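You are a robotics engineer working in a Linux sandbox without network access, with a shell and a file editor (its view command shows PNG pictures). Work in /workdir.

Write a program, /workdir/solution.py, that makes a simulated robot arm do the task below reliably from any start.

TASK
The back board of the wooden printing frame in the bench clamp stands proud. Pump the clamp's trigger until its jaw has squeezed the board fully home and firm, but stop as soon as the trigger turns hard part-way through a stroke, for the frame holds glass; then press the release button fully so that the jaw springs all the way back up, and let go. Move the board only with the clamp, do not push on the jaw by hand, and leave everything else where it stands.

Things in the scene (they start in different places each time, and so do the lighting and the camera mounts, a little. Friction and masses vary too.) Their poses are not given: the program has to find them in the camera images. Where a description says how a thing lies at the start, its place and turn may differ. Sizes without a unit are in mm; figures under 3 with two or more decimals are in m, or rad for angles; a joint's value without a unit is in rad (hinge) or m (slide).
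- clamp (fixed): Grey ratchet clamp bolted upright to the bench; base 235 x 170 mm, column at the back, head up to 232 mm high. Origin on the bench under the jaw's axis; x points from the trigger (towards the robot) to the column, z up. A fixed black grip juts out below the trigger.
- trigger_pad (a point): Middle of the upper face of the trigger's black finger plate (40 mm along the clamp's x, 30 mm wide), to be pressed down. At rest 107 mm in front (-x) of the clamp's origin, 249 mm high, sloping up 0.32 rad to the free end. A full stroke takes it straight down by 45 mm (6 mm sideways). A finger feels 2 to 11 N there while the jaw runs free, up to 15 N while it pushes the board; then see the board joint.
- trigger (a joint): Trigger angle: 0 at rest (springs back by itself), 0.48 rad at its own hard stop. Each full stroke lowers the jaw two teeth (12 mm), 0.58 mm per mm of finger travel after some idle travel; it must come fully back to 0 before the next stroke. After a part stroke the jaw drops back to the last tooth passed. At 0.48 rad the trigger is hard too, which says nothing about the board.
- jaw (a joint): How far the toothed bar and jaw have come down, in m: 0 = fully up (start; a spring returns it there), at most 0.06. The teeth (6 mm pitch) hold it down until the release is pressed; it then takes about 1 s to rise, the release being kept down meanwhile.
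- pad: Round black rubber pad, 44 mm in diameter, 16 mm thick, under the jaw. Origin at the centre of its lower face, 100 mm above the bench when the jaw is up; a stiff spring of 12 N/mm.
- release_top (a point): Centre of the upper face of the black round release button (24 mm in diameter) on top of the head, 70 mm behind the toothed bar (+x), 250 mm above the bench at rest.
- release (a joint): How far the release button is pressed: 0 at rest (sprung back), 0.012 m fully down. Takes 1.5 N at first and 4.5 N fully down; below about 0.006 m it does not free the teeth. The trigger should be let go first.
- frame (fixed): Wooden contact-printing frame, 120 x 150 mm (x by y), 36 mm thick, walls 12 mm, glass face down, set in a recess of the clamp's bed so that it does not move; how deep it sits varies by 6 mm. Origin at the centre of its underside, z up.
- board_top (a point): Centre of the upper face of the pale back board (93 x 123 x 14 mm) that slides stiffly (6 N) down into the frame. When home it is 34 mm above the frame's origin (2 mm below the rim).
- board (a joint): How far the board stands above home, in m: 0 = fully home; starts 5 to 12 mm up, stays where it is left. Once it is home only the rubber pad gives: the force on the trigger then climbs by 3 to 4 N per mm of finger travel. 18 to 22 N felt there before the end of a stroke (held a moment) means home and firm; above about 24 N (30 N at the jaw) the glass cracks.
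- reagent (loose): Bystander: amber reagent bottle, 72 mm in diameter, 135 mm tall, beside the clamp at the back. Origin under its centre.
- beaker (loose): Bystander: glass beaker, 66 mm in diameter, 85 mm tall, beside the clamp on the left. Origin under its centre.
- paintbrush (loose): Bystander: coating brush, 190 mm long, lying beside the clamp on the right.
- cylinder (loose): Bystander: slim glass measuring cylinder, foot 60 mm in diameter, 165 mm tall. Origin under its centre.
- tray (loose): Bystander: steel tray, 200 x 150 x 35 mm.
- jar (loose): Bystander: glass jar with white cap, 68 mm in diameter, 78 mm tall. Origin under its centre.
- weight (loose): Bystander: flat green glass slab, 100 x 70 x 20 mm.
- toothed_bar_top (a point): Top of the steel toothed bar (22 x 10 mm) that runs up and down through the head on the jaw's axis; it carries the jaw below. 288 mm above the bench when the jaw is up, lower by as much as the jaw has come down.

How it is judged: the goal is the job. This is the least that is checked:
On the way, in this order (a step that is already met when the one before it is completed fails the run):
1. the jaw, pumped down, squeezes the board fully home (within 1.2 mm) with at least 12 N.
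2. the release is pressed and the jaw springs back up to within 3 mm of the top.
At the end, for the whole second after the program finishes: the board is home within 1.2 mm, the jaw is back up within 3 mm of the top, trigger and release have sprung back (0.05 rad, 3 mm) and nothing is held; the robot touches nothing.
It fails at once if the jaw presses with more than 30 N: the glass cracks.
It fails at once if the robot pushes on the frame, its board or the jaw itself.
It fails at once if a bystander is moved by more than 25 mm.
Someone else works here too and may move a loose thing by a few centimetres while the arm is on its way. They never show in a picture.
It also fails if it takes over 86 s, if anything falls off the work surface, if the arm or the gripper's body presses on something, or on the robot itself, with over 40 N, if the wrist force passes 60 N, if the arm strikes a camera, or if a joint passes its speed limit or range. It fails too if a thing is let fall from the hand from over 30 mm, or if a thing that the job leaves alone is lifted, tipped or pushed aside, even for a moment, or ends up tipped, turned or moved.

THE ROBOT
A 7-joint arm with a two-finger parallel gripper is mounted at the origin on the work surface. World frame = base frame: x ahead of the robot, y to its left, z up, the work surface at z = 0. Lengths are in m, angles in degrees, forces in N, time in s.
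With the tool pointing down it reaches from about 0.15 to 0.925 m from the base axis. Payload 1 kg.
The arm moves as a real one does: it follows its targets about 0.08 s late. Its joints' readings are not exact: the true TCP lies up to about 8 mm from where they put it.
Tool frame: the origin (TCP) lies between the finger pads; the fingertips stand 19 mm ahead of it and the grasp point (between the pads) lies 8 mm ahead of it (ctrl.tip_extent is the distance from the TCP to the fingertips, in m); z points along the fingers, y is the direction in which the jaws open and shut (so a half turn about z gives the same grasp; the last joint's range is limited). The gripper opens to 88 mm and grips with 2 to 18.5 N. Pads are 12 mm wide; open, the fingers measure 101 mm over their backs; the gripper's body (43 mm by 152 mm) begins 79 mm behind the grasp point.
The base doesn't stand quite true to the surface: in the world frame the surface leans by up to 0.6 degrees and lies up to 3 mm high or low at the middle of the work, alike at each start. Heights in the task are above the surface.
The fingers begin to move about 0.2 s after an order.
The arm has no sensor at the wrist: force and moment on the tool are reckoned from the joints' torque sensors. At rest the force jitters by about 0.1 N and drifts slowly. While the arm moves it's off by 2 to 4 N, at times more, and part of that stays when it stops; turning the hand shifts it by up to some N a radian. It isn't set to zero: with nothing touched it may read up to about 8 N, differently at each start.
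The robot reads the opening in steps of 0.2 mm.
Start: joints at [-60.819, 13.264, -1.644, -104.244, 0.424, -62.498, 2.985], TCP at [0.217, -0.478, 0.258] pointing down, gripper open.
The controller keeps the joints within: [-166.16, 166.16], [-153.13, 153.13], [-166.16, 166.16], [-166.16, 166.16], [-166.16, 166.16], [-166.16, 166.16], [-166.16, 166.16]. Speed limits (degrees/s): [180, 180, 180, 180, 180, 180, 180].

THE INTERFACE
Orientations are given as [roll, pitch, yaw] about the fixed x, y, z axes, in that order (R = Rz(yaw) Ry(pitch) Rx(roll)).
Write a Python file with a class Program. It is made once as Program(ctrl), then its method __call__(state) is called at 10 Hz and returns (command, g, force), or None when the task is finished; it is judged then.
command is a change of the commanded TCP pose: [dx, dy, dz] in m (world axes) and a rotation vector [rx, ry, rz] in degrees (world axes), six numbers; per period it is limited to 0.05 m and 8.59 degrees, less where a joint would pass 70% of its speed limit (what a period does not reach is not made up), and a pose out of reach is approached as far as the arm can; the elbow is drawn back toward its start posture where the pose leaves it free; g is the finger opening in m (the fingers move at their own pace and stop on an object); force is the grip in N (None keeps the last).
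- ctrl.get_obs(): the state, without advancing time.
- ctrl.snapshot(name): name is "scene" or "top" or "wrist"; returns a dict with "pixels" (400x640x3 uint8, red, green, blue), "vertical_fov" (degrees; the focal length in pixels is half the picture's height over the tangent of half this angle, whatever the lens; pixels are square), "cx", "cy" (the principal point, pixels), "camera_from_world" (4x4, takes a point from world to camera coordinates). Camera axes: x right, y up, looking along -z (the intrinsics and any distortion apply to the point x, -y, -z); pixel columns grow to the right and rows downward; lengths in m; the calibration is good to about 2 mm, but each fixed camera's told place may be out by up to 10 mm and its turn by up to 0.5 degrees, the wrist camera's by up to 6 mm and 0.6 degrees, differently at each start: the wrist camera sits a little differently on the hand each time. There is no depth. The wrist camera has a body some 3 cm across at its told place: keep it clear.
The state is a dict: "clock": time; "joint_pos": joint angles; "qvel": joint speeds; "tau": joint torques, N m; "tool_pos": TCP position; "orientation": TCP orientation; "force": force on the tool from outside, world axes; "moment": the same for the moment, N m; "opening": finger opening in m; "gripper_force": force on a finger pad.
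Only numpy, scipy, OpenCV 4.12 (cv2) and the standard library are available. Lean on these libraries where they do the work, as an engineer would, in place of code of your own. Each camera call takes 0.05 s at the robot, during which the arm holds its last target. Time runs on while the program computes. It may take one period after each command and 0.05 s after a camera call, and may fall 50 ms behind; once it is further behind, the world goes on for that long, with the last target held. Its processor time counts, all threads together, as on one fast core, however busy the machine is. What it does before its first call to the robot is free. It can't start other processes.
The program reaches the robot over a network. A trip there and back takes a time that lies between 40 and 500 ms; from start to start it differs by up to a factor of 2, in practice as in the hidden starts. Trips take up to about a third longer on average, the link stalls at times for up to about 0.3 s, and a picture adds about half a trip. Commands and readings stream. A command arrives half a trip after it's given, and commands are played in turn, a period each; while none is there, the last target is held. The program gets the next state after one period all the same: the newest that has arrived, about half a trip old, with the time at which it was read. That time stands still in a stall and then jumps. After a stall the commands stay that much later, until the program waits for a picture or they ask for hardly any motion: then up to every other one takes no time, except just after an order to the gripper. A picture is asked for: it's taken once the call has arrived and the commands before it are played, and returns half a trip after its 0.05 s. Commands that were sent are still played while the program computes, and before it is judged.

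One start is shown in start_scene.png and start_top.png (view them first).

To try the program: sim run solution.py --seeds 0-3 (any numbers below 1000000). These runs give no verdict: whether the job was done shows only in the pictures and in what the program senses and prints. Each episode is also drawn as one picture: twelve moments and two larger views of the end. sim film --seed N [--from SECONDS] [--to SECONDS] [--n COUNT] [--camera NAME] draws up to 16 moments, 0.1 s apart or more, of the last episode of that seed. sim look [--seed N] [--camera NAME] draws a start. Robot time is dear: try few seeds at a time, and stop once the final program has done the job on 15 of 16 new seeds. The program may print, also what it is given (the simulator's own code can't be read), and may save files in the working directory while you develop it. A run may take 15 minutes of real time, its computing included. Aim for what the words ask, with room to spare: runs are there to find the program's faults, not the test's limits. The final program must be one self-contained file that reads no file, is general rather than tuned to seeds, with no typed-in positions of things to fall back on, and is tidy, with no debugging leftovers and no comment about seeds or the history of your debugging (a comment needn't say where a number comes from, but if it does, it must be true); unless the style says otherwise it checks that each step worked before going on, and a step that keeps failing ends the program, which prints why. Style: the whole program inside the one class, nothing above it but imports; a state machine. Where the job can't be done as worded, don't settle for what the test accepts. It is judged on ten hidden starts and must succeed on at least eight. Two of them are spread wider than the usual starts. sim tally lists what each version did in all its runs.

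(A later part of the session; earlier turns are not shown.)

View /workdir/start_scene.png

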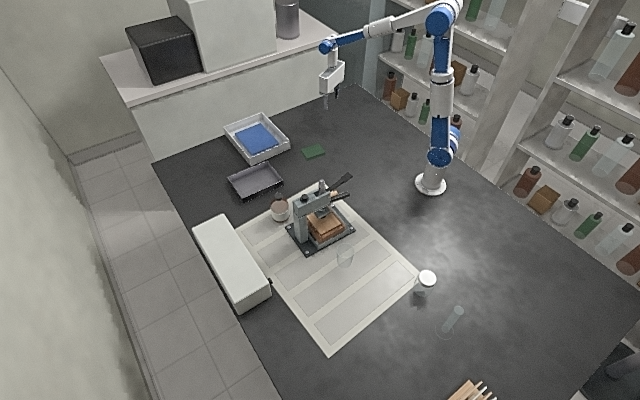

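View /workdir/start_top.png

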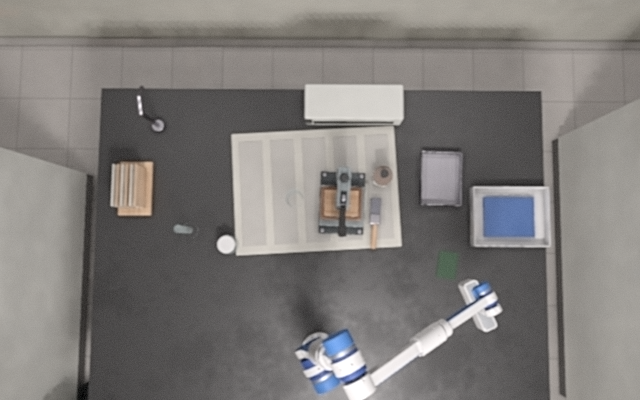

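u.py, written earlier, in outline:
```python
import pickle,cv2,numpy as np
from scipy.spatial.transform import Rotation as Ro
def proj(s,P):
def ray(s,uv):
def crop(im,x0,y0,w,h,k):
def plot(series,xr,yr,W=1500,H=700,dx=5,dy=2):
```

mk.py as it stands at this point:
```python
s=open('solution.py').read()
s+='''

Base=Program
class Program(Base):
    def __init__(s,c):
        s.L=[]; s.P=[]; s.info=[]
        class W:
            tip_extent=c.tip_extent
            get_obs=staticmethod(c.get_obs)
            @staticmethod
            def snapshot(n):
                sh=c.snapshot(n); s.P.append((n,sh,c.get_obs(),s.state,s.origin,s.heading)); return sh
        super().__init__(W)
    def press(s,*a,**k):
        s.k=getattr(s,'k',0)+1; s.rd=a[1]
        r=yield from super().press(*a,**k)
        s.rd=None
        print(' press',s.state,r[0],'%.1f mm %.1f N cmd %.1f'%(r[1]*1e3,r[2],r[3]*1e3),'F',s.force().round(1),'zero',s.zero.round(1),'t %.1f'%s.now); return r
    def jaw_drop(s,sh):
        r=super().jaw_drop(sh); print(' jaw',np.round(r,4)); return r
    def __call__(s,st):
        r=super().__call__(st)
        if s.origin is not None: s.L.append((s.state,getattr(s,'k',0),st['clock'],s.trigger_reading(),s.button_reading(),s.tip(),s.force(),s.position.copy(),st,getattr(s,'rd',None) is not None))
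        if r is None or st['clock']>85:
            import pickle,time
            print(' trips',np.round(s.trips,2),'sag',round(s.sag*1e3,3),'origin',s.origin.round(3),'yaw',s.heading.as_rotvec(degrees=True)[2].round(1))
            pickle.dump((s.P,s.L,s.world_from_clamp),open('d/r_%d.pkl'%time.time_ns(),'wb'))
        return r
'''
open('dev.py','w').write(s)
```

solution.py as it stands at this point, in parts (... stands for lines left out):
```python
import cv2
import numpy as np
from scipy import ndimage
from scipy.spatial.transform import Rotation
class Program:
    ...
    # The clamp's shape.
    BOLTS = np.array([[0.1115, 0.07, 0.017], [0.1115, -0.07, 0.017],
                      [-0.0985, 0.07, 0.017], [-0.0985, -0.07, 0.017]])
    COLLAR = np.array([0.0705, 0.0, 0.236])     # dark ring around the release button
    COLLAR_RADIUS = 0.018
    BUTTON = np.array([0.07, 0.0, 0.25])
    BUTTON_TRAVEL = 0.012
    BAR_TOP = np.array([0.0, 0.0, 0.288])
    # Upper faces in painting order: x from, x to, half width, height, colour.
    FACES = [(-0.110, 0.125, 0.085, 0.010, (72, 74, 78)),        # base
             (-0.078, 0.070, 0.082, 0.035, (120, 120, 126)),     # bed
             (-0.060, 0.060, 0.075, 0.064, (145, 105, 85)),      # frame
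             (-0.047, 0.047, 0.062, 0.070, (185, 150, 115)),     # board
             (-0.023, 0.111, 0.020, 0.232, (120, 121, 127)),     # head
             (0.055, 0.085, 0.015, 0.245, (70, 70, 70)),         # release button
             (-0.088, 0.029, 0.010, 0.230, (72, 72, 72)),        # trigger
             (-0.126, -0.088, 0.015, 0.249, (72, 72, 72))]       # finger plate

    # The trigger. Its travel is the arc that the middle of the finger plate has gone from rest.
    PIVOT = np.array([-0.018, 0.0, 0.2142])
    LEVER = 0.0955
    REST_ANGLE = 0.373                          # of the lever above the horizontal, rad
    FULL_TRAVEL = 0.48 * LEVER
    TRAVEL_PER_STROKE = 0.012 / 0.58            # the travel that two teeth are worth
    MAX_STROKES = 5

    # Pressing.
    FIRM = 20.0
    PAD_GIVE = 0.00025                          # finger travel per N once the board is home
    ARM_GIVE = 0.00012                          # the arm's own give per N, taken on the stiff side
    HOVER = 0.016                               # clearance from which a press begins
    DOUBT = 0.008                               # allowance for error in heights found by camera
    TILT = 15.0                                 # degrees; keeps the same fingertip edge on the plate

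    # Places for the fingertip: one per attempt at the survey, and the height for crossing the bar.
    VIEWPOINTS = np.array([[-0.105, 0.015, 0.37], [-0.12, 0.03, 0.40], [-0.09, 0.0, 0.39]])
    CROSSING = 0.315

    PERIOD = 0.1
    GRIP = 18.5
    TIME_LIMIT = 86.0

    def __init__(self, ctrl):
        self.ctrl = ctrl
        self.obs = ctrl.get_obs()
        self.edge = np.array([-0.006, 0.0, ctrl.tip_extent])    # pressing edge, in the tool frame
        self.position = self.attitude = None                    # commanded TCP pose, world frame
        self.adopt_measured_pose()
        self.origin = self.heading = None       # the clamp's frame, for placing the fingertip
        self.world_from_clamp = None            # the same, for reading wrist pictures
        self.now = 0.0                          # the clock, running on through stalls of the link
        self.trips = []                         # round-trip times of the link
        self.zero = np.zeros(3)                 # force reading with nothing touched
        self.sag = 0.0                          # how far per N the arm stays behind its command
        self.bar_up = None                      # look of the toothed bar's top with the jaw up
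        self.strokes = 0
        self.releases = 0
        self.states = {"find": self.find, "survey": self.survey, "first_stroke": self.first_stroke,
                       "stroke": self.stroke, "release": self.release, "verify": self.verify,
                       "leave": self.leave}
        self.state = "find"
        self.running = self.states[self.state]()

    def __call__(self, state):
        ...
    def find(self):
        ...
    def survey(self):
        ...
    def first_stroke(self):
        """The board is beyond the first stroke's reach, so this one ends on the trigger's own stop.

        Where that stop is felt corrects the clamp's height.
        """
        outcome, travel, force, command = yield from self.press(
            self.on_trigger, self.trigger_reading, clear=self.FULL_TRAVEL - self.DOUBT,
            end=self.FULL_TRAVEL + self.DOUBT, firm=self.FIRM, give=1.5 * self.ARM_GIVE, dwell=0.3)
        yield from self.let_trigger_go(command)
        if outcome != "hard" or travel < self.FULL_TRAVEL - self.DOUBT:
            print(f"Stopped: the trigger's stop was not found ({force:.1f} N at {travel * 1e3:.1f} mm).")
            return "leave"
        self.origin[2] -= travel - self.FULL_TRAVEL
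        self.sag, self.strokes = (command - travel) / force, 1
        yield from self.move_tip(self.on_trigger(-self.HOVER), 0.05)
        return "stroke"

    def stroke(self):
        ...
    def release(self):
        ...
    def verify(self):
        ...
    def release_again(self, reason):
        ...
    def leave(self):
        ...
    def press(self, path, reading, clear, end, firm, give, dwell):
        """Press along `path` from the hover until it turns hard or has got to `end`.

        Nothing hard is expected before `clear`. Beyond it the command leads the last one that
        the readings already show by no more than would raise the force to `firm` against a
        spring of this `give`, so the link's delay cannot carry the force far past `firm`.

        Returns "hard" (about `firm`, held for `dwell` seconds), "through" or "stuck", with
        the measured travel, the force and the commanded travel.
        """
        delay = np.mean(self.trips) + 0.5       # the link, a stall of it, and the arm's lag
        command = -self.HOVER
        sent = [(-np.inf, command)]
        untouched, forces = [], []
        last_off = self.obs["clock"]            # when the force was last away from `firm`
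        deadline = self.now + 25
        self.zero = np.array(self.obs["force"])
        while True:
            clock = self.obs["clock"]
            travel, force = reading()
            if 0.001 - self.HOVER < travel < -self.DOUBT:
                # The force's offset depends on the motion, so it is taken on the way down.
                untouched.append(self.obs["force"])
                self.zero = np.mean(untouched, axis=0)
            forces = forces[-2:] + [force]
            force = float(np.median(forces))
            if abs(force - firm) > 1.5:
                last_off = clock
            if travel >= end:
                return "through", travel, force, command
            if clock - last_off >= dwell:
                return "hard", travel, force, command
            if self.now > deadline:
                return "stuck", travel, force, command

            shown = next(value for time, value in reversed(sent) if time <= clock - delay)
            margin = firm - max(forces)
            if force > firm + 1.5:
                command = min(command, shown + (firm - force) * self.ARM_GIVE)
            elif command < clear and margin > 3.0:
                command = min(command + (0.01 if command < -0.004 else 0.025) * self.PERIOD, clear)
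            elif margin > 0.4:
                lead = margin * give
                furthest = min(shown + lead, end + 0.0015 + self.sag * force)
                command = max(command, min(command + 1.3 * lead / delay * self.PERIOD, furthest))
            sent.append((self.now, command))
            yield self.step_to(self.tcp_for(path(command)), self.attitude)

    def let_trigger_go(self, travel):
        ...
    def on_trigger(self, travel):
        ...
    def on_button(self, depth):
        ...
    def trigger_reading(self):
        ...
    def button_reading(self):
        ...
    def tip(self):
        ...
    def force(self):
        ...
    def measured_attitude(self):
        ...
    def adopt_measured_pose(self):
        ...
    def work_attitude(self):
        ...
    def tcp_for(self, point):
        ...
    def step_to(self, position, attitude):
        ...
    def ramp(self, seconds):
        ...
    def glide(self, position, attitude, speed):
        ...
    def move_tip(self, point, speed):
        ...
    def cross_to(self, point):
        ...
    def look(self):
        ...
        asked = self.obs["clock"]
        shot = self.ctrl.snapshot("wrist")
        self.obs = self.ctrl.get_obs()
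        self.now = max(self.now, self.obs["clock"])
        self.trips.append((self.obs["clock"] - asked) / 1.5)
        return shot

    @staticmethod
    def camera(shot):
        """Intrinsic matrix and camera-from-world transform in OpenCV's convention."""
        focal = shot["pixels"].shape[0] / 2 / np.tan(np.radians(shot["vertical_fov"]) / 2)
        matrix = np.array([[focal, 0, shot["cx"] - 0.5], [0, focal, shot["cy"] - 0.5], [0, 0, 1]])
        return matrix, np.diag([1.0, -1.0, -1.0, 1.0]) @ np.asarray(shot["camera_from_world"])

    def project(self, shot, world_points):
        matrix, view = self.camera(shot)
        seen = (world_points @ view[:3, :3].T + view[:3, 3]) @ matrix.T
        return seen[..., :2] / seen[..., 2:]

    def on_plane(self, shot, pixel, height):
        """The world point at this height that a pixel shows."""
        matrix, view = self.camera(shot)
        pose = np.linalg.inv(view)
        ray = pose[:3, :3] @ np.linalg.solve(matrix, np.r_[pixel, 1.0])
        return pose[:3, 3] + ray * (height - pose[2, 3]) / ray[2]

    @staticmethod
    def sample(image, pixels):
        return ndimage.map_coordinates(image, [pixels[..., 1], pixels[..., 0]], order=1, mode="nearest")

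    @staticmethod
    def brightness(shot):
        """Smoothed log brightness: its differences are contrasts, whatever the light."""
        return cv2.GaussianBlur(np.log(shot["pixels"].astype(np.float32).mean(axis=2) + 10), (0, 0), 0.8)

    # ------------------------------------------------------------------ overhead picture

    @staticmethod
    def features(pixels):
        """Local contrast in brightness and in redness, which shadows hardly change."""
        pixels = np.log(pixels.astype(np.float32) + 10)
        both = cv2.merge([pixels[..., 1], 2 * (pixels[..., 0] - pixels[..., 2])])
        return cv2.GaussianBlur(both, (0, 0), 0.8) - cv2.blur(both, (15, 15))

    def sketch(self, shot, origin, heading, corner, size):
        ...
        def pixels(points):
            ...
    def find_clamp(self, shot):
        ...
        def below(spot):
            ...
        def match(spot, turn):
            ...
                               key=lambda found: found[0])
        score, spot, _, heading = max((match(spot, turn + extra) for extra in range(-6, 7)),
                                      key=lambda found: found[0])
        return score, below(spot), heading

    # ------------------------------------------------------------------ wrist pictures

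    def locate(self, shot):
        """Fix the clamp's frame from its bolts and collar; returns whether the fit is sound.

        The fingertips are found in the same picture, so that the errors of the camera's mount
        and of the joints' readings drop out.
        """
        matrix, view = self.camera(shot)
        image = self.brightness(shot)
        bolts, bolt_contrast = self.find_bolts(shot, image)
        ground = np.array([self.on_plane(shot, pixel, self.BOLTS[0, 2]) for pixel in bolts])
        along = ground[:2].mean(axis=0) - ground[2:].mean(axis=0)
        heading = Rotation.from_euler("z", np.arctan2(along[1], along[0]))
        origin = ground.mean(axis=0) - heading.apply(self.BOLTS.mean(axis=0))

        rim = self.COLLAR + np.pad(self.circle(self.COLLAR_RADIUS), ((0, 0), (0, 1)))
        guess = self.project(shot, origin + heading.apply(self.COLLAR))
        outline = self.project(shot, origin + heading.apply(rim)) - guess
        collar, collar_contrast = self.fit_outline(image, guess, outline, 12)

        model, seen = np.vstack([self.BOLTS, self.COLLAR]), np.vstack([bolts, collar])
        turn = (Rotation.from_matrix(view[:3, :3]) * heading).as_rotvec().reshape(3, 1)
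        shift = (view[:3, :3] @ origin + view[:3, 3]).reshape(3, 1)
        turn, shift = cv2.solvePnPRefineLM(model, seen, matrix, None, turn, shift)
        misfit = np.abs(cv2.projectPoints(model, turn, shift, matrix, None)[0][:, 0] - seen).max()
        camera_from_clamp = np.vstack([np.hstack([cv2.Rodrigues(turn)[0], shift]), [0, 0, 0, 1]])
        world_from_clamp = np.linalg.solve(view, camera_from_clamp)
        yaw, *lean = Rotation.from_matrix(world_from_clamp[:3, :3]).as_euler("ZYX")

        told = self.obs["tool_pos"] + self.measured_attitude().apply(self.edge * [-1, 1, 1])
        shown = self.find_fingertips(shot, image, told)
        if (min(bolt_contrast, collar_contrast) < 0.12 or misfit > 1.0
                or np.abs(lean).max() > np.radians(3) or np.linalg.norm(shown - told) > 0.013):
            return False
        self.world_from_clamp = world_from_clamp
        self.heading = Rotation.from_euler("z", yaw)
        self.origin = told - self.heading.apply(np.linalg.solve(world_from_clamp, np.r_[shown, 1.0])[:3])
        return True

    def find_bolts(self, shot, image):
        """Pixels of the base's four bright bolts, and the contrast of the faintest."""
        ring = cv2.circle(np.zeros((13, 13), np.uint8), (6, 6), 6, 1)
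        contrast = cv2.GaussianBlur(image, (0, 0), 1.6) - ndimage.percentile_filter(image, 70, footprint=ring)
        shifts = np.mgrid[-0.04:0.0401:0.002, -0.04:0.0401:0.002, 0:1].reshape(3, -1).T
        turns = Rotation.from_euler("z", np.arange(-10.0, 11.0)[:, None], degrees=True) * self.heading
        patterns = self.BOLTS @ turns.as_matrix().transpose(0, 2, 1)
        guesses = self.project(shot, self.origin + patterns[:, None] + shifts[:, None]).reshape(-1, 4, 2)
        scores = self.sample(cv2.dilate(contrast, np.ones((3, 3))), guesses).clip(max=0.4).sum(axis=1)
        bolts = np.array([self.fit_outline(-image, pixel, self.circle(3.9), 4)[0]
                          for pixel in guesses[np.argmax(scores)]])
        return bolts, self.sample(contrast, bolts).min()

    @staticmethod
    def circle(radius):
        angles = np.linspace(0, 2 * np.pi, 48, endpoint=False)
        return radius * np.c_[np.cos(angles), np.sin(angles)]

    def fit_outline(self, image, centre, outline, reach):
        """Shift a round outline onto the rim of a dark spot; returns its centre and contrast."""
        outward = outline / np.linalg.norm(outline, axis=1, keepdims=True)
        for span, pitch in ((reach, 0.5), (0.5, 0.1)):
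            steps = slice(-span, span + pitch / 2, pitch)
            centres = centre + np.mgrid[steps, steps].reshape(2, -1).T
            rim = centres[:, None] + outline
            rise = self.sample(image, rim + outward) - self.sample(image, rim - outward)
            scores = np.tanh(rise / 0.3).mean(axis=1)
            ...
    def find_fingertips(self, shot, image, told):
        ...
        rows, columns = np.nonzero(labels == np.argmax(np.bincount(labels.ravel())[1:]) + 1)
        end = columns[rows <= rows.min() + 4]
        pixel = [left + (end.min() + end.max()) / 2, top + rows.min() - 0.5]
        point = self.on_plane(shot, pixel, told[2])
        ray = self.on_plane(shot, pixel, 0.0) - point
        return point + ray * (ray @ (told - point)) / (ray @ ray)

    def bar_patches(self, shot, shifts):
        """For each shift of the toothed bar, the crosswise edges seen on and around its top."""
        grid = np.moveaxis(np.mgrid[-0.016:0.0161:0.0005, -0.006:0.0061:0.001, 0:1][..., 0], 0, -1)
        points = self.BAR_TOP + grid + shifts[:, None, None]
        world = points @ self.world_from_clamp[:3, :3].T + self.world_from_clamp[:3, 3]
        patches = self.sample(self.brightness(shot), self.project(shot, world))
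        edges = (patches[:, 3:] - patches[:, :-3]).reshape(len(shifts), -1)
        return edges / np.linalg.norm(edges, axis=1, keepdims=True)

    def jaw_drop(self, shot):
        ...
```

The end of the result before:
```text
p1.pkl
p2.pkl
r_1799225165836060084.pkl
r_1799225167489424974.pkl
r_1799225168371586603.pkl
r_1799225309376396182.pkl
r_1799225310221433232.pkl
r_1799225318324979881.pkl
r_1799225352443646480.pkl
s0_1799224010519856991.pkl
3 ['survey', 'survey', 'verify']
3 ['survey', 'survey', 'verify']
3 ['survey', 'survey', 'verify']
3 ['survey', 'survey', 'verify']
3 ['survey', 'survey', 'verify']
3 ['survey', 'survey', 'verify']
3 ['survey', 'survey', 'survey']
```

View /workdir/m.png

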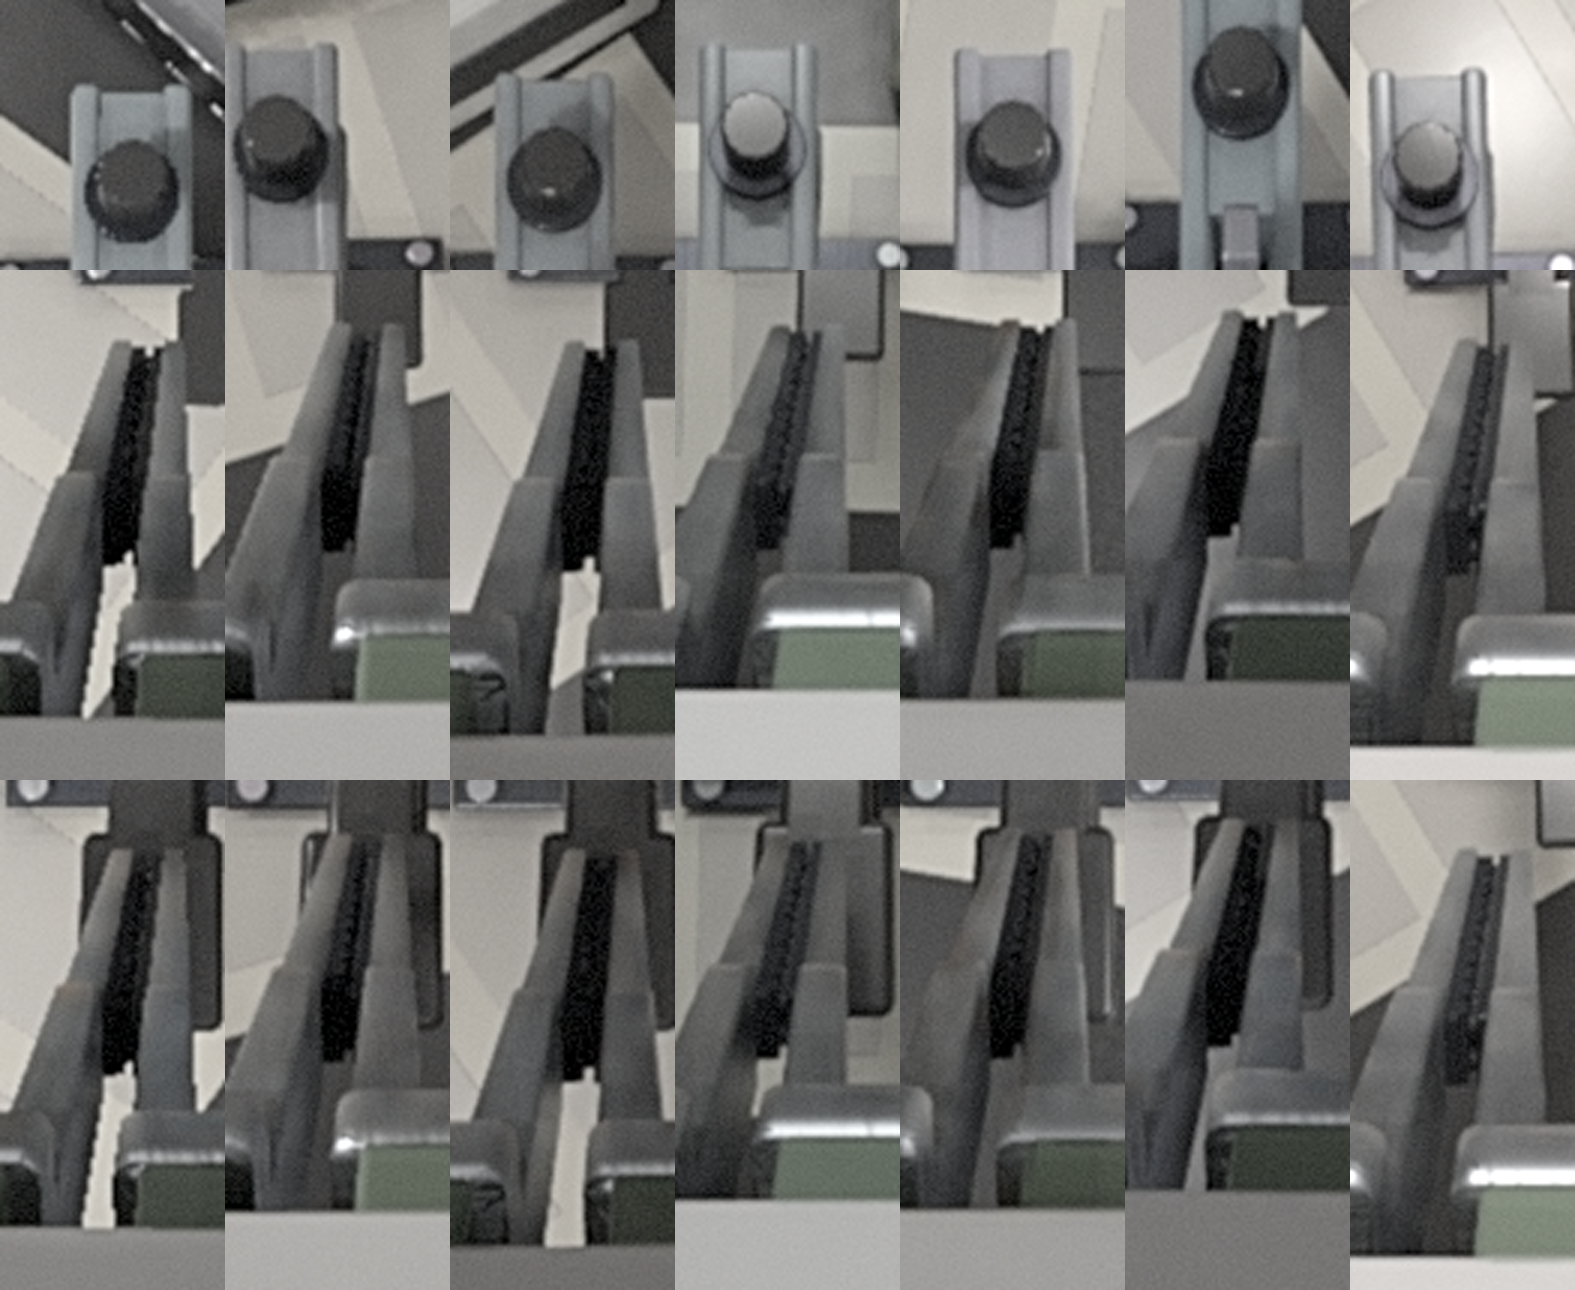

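```bash
cd /workdir; cp solution.py v1.py; python3 - <<'E'
s=open('solution.py').read()
def R(a,b):
    global s
    assert s.count(a)==1,a; s=s.replace(a,b)
R('''    BAR_TOP = np.array([0.0, 0.0, 0.288])
''','''    BAR_TOP = np.array([0.0, 0.0, 0.288])
    # Straight edges on top of the clamp, each from point to point; all are mirrored in y.
    EDGES = np.array([[[0.090, 0.020, 0.231], [0.108, 0.020, 0.231]],        # head: sides
                      [[0.010, 0.020, 0.231], [0.045, 0.020, 0.231]],
                      [[0.111, 0.013, 0.231], [0.111, 0.019, 0.231]],        # head: rear
                      [[0.107, 0.001, 0.231], [0.107, 0.010, 0.231]],
                      [[0.030, 0.006, 0.231], [0.030, 0.011, 0.231]],        # slot for the bar
                      [[-0.009, 0.005, 0.288], [0.009, 0.005, 0.288]],       # bar's top
                      [[-0.090, 0.015, 0.243], [-0.110, 0.015, 0.250]],      # finger plate
                      [[-0.126, 0.001, 0.255], [-0.126, 0.013, 0.255]]])
''')
R('''    ARM_GIVE = 0.00012                          # the arm's own give per N, taken on the stiff side
''','''    ARM_GIVE = 0.00012                          # the arm's own give per N, taken on the stiff side
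    ARM_SAG = 0.00025                           # the same, taken on the soft side
''')
R("        self.sag = 0.0                          # how far per N the arm stays behind its command\n","")
R("self.sag, self.strokes = (command - travel) / force, 1","self.strokes = 1")
R("end + 0.0015 + self.sag * force","end + 0.0015 + self.ARM_SAG * force")
R('''pressing edge, in the tool frame
''','''pressing edge, in the tool frame
        self.pad_end = np.array([0.004, 0.0, ctrl.tip_extent - 0.001])  # as the camera sees it
''')
a=s.index('    def locate'); b=s.index('    def find_bolts')
s=s[:a]+'''    def locate(self, shot):
        """Fix the clamp's frame from one wrist picture; returns whether the fit is sound.

        The fingertips are found in the same picture, so that the errors of the camera's mount
        and of the joints' readings drop out.
        """
        image = self.brightness(shot)
        bolts, bolt_contrast = self.find_bolts(shot, image)
        world_from_clamp, edge_contrast, misfit = self.fit_clamp(shot, image, bolts)
        yaw, *lean = Rotation.from_matrix(world_from_clamp[:3, :3]).as_euler("ZYX")
        told = self.obs["tool_pos"] + self.measured_attitude().apply(self.pad_end)
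        shown, pad_contrast = self.find_fingertips(shot, image, told)
        if (bolt_contrast < 0.12 or edge_contrast < 0.25 or pad_contrast < 0.12
                or misfit > 1.0 or np.abs(lean).max() > np.radians(2)):
            return False
        self.world_from_clamp = world_from_clamp
        self.heading = Rotation.from_euler("z", yaw)
        self.origin = told - self.heading.apply(np.linalg.solve(world_from_clamp, np.r_[shown, 1.0])[:3])
        return True

    def fit_clamp(self, shot, image, bolts):
        """The clamp's pose in the world, the contrast of its edges there, and the misfit in pixels.

        The bolts lie low and in one plane, which leaves the lean uncertain. So the collar is
        tried at each nearby pixel, and the pose that best explains the edges on top is kept.
        """
        matrix, view = self.camera(shot)
        ground = np.array([self.on_plane(shot, pixel, self.BOLTS[0, 2]) for pixel in bolts])
        along = ground[:2].mean(axis=0) - ground[2:].mean(axis=0)
        heading = Rotation.from_euler("z", np.arctan2(along[1], along[0]))
        origin = ground.mean(axis=0) - heading.apply(self.BOLTS.mean(axis=0))
        turn = (Rotation.from_matrix(view[:3, :3]) * heading).as_rotvec().reshape(3, 1)
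        shift = (view[:3, :3] @ origin + view[:3, 3]).reshape(3, 1)
        marks = np.vstack([self.BOLTS, self.COLLAR])

        edges = np.vstack([self.EDGES, self.EDGES * [1, -1, 1]])
        spokes = np.pad(self.circle(1.0), ((0, 0), (0, 1)))
        points = np.vstack([self.COLLAR + self.COLLAR_RADIUS * spokes,
                            np.linspace(edges[:, 0], edges[:, 1], 5).reshape(-1, 3)])
        across = np.cross(edges[:, 1] - edges[:, 0], [0, 0, 1])
        across = 0.001 * np.vstack([spokes, np.tile(across / np.linalg.norm(across, axis=1)[:, None], (5, 1))])
        sides = np.vstack([points + across, points - across])

        def attempt(collar):
            seen = np.vstack([bolts, collar])
            pose = cv2.solvePnPRefineLM(marks, seen, matrix, None, turn.copy(), shift.copy())
            outside, inside = self.sample(image, cv2.projectPoints(sides, *pose, matrix, None)[0]).reshape(2, -1)
            rise = np.tanh((outside - inside) / 0.3)
            # The collar is darker than the head; glare can turn any other edge either way.
            return np.r_[rise[:len(spokes)], np.abs(rise[len(spokes):])].mean(), seen, pose

        collar = self.project(shot, origin + heading.apply(self.COLLAR))
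        for span, pitch in ((9.0, 1.0), (0.75, 0.25)):
            contrast, seen, pose = max(map(attempt, collar + self.grid(span, pitch)), key=lambda fit: fit[0])
            collar = seen[-1]
        misfit = np.abs(cv2.projectPoints(marks, *pose, matrix, None)[0][:, 0] - seen).max()
        camera_from_clamp = np.vstack([np.hstack([cv2.Rodrigues(pose[0])[0], pose[1]]), [0, 0, 0, 1]])
        return np.linalg.solve(view, camera_from_clamp), contrast, misfit

'''+s[b:]
R('''        bolts = np.array([self.fit_outline(-image, pixel, self.circle(3.9), 4)[0]
                          for pixel in guesses[np.argmax(scores)]])
''','''        bolts = np.array([self.centre_bolt(image, pixel) for pixel in guesses[np.argmax(scores)]])
''')
a=s.index('    @staticmethod\n    def circle'); b=s.index('    def bar_patches')
s=s[:a]+'''    def centre_bolt(self, image, pixel):
        """The place near `pixel` where a bolt's head is brighter than its surround on all sides."""
        for span, pitch in ((4.0, 0.5), (0.5, 0.1)):
            centres = pixel + self.grid(span, pitch)
            inside, outside = (self.sample(image, centres[:, None] + self.circle(r)) for r in (2.9, 4.9))
            pixel = centres[np.argmax(np.tanh((inside - outside) / 0.3).mean(axis=1))]
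        return pixel

    def find_fingertips(self, shot, image, told):
        """Find the end of the shut pads, a dark strip between the paler fingers.

        Returns the world point nearest to `told` on that sight line, and the strip's contrast.
        """
        expected = self.project(shot, told)
        direction = self.project(shot, told - self.measured_attitude().apply([0, 0, 0.02])) - expected
        ends = expected + self.grid(15.0, 0.5)
        line = ends[:, None] + np.arange(-5.5, 30)[:, None] * direction / np.linalg.norm(direction)
        left, middle, right = (self.sample(cv2.blur(image, (3, 1)), line + [side, 0]) for side in (-7, 0, 7))
        dark = np.minimum(left, right) - middle
        beyond, near_end, body = dark[:, :6], dark[:, 6:12], dark[:, 12:]
        best = np.argmax(body.mean(axis=1) + 0.5 * (near_end.mean(axis=1) - beyond.clip(min=0).mean(axis=1)))
        point = self.on_plane(shot, ends[best], told[2])
        ray = self.on_plane(shot, ends[best], 0.0) - point
        return point + ray * (ray @ (told - point)) / (ray @ ray), body[best].mean()

'''+s[b:]
R('''    @staticmethod
    def brightness''','''    @staticmethod
    def grid(span, pitch):
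        """Pixel offsets on a square grid."""
        steps = slice(-span, span + pitch / 2, pitch)
        return np.mgrid[steps, steps].reshape(2, -1).T

    @staticmethod
    def circle(radius):
        angles = np.linspace(0, 2 * np.pi, 48, endpoint=False)
        return radius * np.c_[np.cos(angles), np.sin(angles)]

    @staticmethod
    def brightness''')
open('solution.py','w').write(s)
E
cat > t3.py <<'E'
from u import *
import glob,sys,time
from solution import Program
pics=[]
for f in sorted(glob.glob('d/r_*.pkl'))[-int(sys.argv[1]):]:
    P,L,wc0=pickle.load(open(f,'rb'))
    W=[p for p in P if p[0]=='wrist' and p[3]=='survey'][:-1]
    for w in W:
        p=Program.__new__(Program); p.pad_end=np.array([.004,0,.018])
        n,sh,p.obs,_,p.origin,p.heading=w; t=time.process_time()
        im=p.brightness(sh); b,bc=p.find_bolts(sh,im); wc,ec,mf=p.fit_clamp(sh,im,b); told=p.obs['tool_pos']+p.measured_attitude().apply(p.pad_end); sn,pc=p.find_fingertips(sh,im,told)
        R=p.measured_attitude(); t=time.process_time()-t
        print('tip',(R.inv().apply(sn-told)*1e3).round(1),'bolt %.2f edge %.2f pad %.2f misfit %.2f t %.2f'%(bc,ec,pc,mf,t),'lean',Ro.from_matrix(wc[:3,:3]).as_euler('ZYX',degrees=True)[1:].round(2),'old',Ro.from_matrix(wc0[:3,:3]).as_euler('ZYX',degrees=True)[1:].round(2),p.locate(sh),p.origin)
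        k=4; a=cv2.resize(sh['pixels'][...,::-1],None,fx=k,fy=k,interpolation=cv2.INTER_CUBIC)
        E=np.vstack([p.EDGES,p.EDGES*[1,-1,1]]); X=np.vstack([np.linspace(E[:,0],E[:,1],5).reshape(-1,3),p.BOLTS,p.COLLAR+np.pad(p.circle(.018),((0,0),(0,1)))[::2]])
        q=np.vstack([p.project(sh,X@wc[:3,:3].T+wc[:3,3]),p.project(sh,sn)])
        for c in q: cv2.circle(a,np.round((c+.5)*k-.5).astype(int).tolist(),1,(0,0,255),-1)
        c=p.project(sh,sn)*k; cv2.circle(a,c.astype(int).tolist(),4,(0,255,0),1)
        x=int(q[0,0]*k)-130; pics.append(a[0:1100,x:x+220] if 0 else a[0:1100,min(x,int(c[0])-30):][:,:240])
n=8; pics+=[np.zeros_like(pics[0])]*(-len(pics)%n)
cv2.imwrite('m.png',np.vstack([np.hstack(pics[i:i+n]) for i in range(0,len(pics),n)]))
E
python3 t3.py 7
```

View /workdir/m.png

```text
tip [-4.4  0.9 -2.1] bolt 0.60 edge 0.73 pad 1.25 misfit 0.11 t 0.97 lean [ 0.2  -0.37] old [ 0.11 -0.4 ] True [ 0.5413 -0.1578 -0.0057]
tip [-1.2  0.  -0.6] bolt 0.49 edge 0.61 pad 0.99 misfit 0.25 t 0.98 lean [0.58 0.1 ] old [0.56 0.07] True [ 0.5676 -0.066  -0.0017]
tip [-4.7  2.2 -2.1] bolt 0.61 edge 0.65 pad 0.91 misfit 0.11 t 0.96 lean [0.36 0.32] old [0.36 0.3 ] True [ 0.647  -0.0938 -0.0029]
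tip [-1.2 -2.2 -0.7] bolt 0.51 edge 0.41 pad 0.52 misfit 0.13 t 0.96 lean [ 0.5  -0.48] old [ 0.54 -0.57] True [ 0.6262  0.1208 -0.0028]
tip [-0.5 -0.5 -0.3] bolt 0.72 edge 0.62 pad 0.80 misfit 0.17 t 0.96 lean [ 0.62 -0.01] old [0.58 0.05] True [ 0.5135  0.2003 -0.0006]
tip [ 1.3 -1.7  0.4] bolt 0.48 edge 0.61 pad 1.24 misfit 0.14 t 0.96 lean [ 0.43 -0.39] old [ 0.41 -0.39] True [ 0.5169 -0.137   0.0023]
tip [-3.4  0.3 -1.6] bolt 0.49 edge 0.46 pad 0.62 misfit 0.08 t 0.95 lean [ 0.26 -0.38] old [ 2.08 -1.45] True [0.531  0.0292 0.    ]
tip [-3.4  0.3 -1.6] bolt 0.48 edge 0.47 pad 0.62 misfit 0.08 t 0.95 lean [ 0.34 -0.34] old [ 2.08 -1.45] True [0.5311 0.029  0.0005]
```

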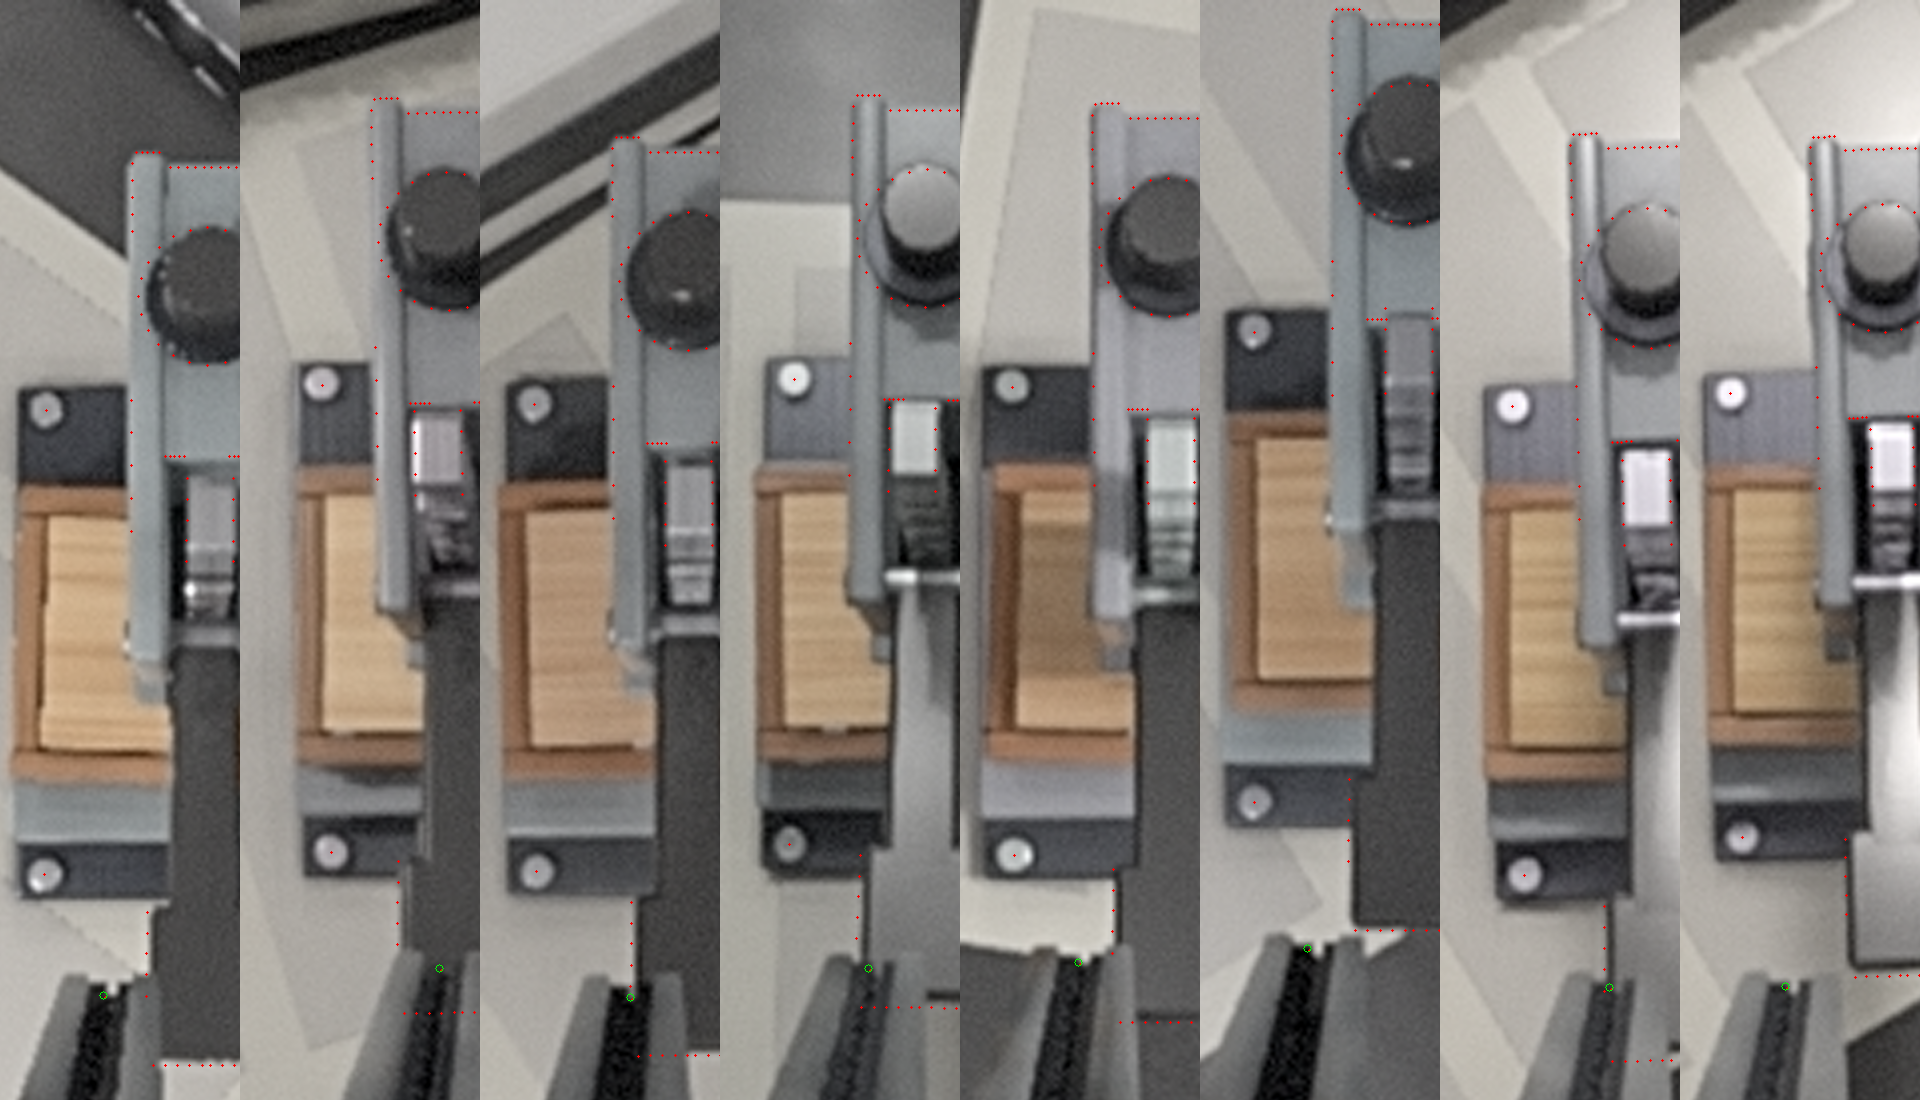

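```bash
cd /workdir; python3 - <<'E'
s=open('solution.py').read()
def R(a,b):
    global s
    assert s.count(a)==1,a; s=s.replace(a,b)
R("[[0.030, 0.006, 0.231], [0.030, 0.011, 0.231]]","[[0.029, 0.006, 0.231], [0.029, 0.011, 0.231]]")
R("[[-0.126, 0.001, 0.255], [-0.126, 0.013, 0.255]]","[[-0.125, 0.001, 0.254], [-0.125, 0.013, 0.254]]")
R("[[-0.105, 0.015, 0.37], [-0.12, 0.03, 0.40], [-0.09, 0.0, 0.39]]","[[-0.11, 0.015, 0.37], [-0.13, 0.03, 0.41], [-0.09, 0.0, 0.39]]")
R("bolt_contrast < 0.12 or edge_contrast < 0.25 or pad_contrast < 0.12","bolt_contrast < 0.15 or edge_contrast < 0.25 or pad_contrast < 0.2")
open('solution.py','w').write(s)
m=open('mk.py').read().replace(",'sag',round(s.sag*1e3,3)","").replace("if r is None or st['clock']>85:","if (r is None or st['clock']>85) and not hasattr(s,'dn'):\n            s.dn=1")
open('mk.py','w').write(m)
v=open('v.py').read(); v=v[:v.index("    W=[p for")]+"r=rows+[np.zeros_like(rows[0])]*(len(rows)%2); cv2.imwrite('m2.png',np.vstack([np.hstack(r[i:i+2]) for i in range(0,len(r),2)]))\n"; open('v.py','w').write(v)
E
python3 mk.py; sim run dev.py --seeds 21,23,100,101; python3 t3.py 4; python3 v.py 4
```

View /workdir/m2.png

```text
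seed 21: ran (59.88 s, 1.61 s of it while the program computed)
  peaks (forces smoothed over 0.04 s; joint_speed as a share of its limit): {'wrist_N': 22.46, 'joint_speed': 0.19}
  printed:
     press first_stroke hard 48.3 mm 19.2 N cmd 50.7 F [-9.1 -4.3 18.2] zero [-2.8  2.7  0.2] t 20.1
     press stroke through 44.9 mm 11.9 N cmd 48.7 F [-3.4 -5.5 11.9] zero [-2.7  2.7 -0. ] t 32.4
     press stroke hard 33.9 mm 19.2 N cmd 37.9 F [-8.4 -7.  19.3] zero [-2.6  2.2 -0.1] t 44.9
    Home and firm in stroke 3: 19.2 N held at 33.9 of 45.8 mm.
     press release hard 11.5 mm 10.2 N cmd 13.0 F [-5.  -2.1 10.2] zero [-2.6  2.4  0.3] t 54.0
     jaw [5.000e-04 9.175e-01]
    Done: the jaw is back up.
     trips [0.44 0.42 0.44] origin [ 0.604  0.109 -0.005] yaw -21.7
seed 23: ran (58.51 s, 1.68 s of it while the program computed)
  peaks (forces smoothed over 0.04 s; joint_speed as a share of its limit): {'wrist_N': 22.38, 'joint_speed': 0.19}
  printed:
     press first_stroke hard 50.2 mm 19.7 N cmd 51.7 F [-11.5  -4.5  18.2] zero [-6.2  6.1  0.1] t 19.2
     press stroke through 45.0 mm 12.1 N cmd 48.2 F [-2.7 -4.9 11.8] zero [-7.1  5.9 -0.2] t 31.3
     press stroke hard 35.6 mm 19.1 N cmd 38.7 F [-7.  -6.2 19.1] zero [-6.3  5.3 -0.3] t 42.8
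    Home and firm in stroke 3: 19.1 N held at 35.6 of 45.8 mm.
     press release hard 11.5 mm 10.4 N cmd 13.1 F [-6.3 -2.5 10.5] zero [-6.6  6.1  1.1] t 52.7
     jaw [-0.      0.7754]
    Done: the jaw is back up.
     trips [0.31 0.51 0.34] origin [ 0.532  0.029 -0.004] yaw -26.1
seed 100: ran (57.69 s, 1.67 s of it while the program computed)
  peaks (forces smoothed over 0.04 s; joint_speed as a share of its limit): {'wrist_N': 24.16, 'joint_speed': 0.19}
  printed:
     press first_stroke hard 45.6 mm 18.7 N cmd 48.7 F [-7.9 -1.9 18.2] zero [ 6.5 -3.9 -1.5] t 18.8
     press stroke through 45.0 mm 11.4 N cmd 48.1 F [-5.5 -2.9 10.9] zero [ 6.7 -3.4 -1.8] t 31.1
     press stroke hard 30.4 mm 19.4 N cmd 34.8 F [-12.4  -4.6  20.1] zero [ 6.4 -3.2 -1.3] t 42.1
    Home and firm in stroke 3: 19.4 N held at 30.4 of 45.8 mm.
     press release hard 11.7 mm 11.3 N cmd 13.2 F [-6.  -1.  11.4] zero [ 6.4 -3.9 -0.8] t 51.8
     jaw [5.000e-04 9.559e-01]
    Done: the jaw is back up.
     trips [0.36 0.39 0.41] origin [ 0.627  0.129 -0.005] yaw -5.4
seed 101: ran (57.8 s, 1.72 s of it while the program computed)
  peaks (forces smoothed over 0.04 s; joint_speed as a share of its limit): {'wrist_N': 23.72, 'joint_speed': 0.19}
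  printed:
     press first_stroke hard 47.6 mm 18.9 N cmd 49.9 F [-9.9 -1.5 17.8] zero [ 2.7 -8.2 -2. ] t 18.9
     press stroke through 45.0 mm 10.7 N cmd 48.3 F [-5.4 -0.7 10.7] zero [ 2.4 -9.1 -1.9] t 31.6
     press stroke hard 29.4 mm 19.9 N cmd 33.7 F [-12.1  -3.5  20.6] zero [ 2.7 -9.3 -2. ] t 42.2
    Home and firm in stroke 3: 19.9 N held at 29.4 of 45.8 mm.
     press release hard 11.5 mm 11.6 N cmd 12.9 F [-6.6 -0.9 11.9] zero [ 2.9 -8.1 -2.4] t 51.6
     jaw [5.000e-04 9.694e-01]
    Done: the jaw is back up.
     trips [0.44 0.43 0.56] origin [ 0.627 -0.094 -0.004] yaw -19.6
seed 21 drawn, picture: /workdir/pics/film_14_21.png
seed 23 drawn, picture: /workdir/pics/film_14_23.png
seed 100 drawn, picture: /workdir/pics/film_14_100.png
seed 101 drawn, picture: /workdir/pics/film_14_101.png
4 run
tip [-3.   0.6 -1.3] bolt 0.64 edge 0.68 pad 1.05 misfit 0.06 t 0.97 lean [ 0.4  -0.33] old [ 0.4  -0.33] True [ 0.6267 -0.0935 -0.0019]
tip [-3.2  0.3 -1.5] bolt 0.48 edge 0.47 pad 0.62 misfit 0.07 t 0.94 lean [ 0.36 -0.45] old [ 0.36 -0.45] True [0.5315 0.0293 0.0001]
tip [-3.4 -0.5 -1.7] bolt 0.48 edge 0.67 pad 0.41 misfit 0.22 t 0.97 lean [ 0.29 -0.29] old [ 0.29 -0.29] True [ 0.6272  0.1288 -0.0048]
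tip [ 0.2 -0.   0.1] bolt 0.44 edge 0.70 pad 0.71 misfit 0.18 t 0.94 lean [ 0.13 -0.45] old [ 0.13 -0.45] True [ 0.6045  0.1093 -0.0022]
```

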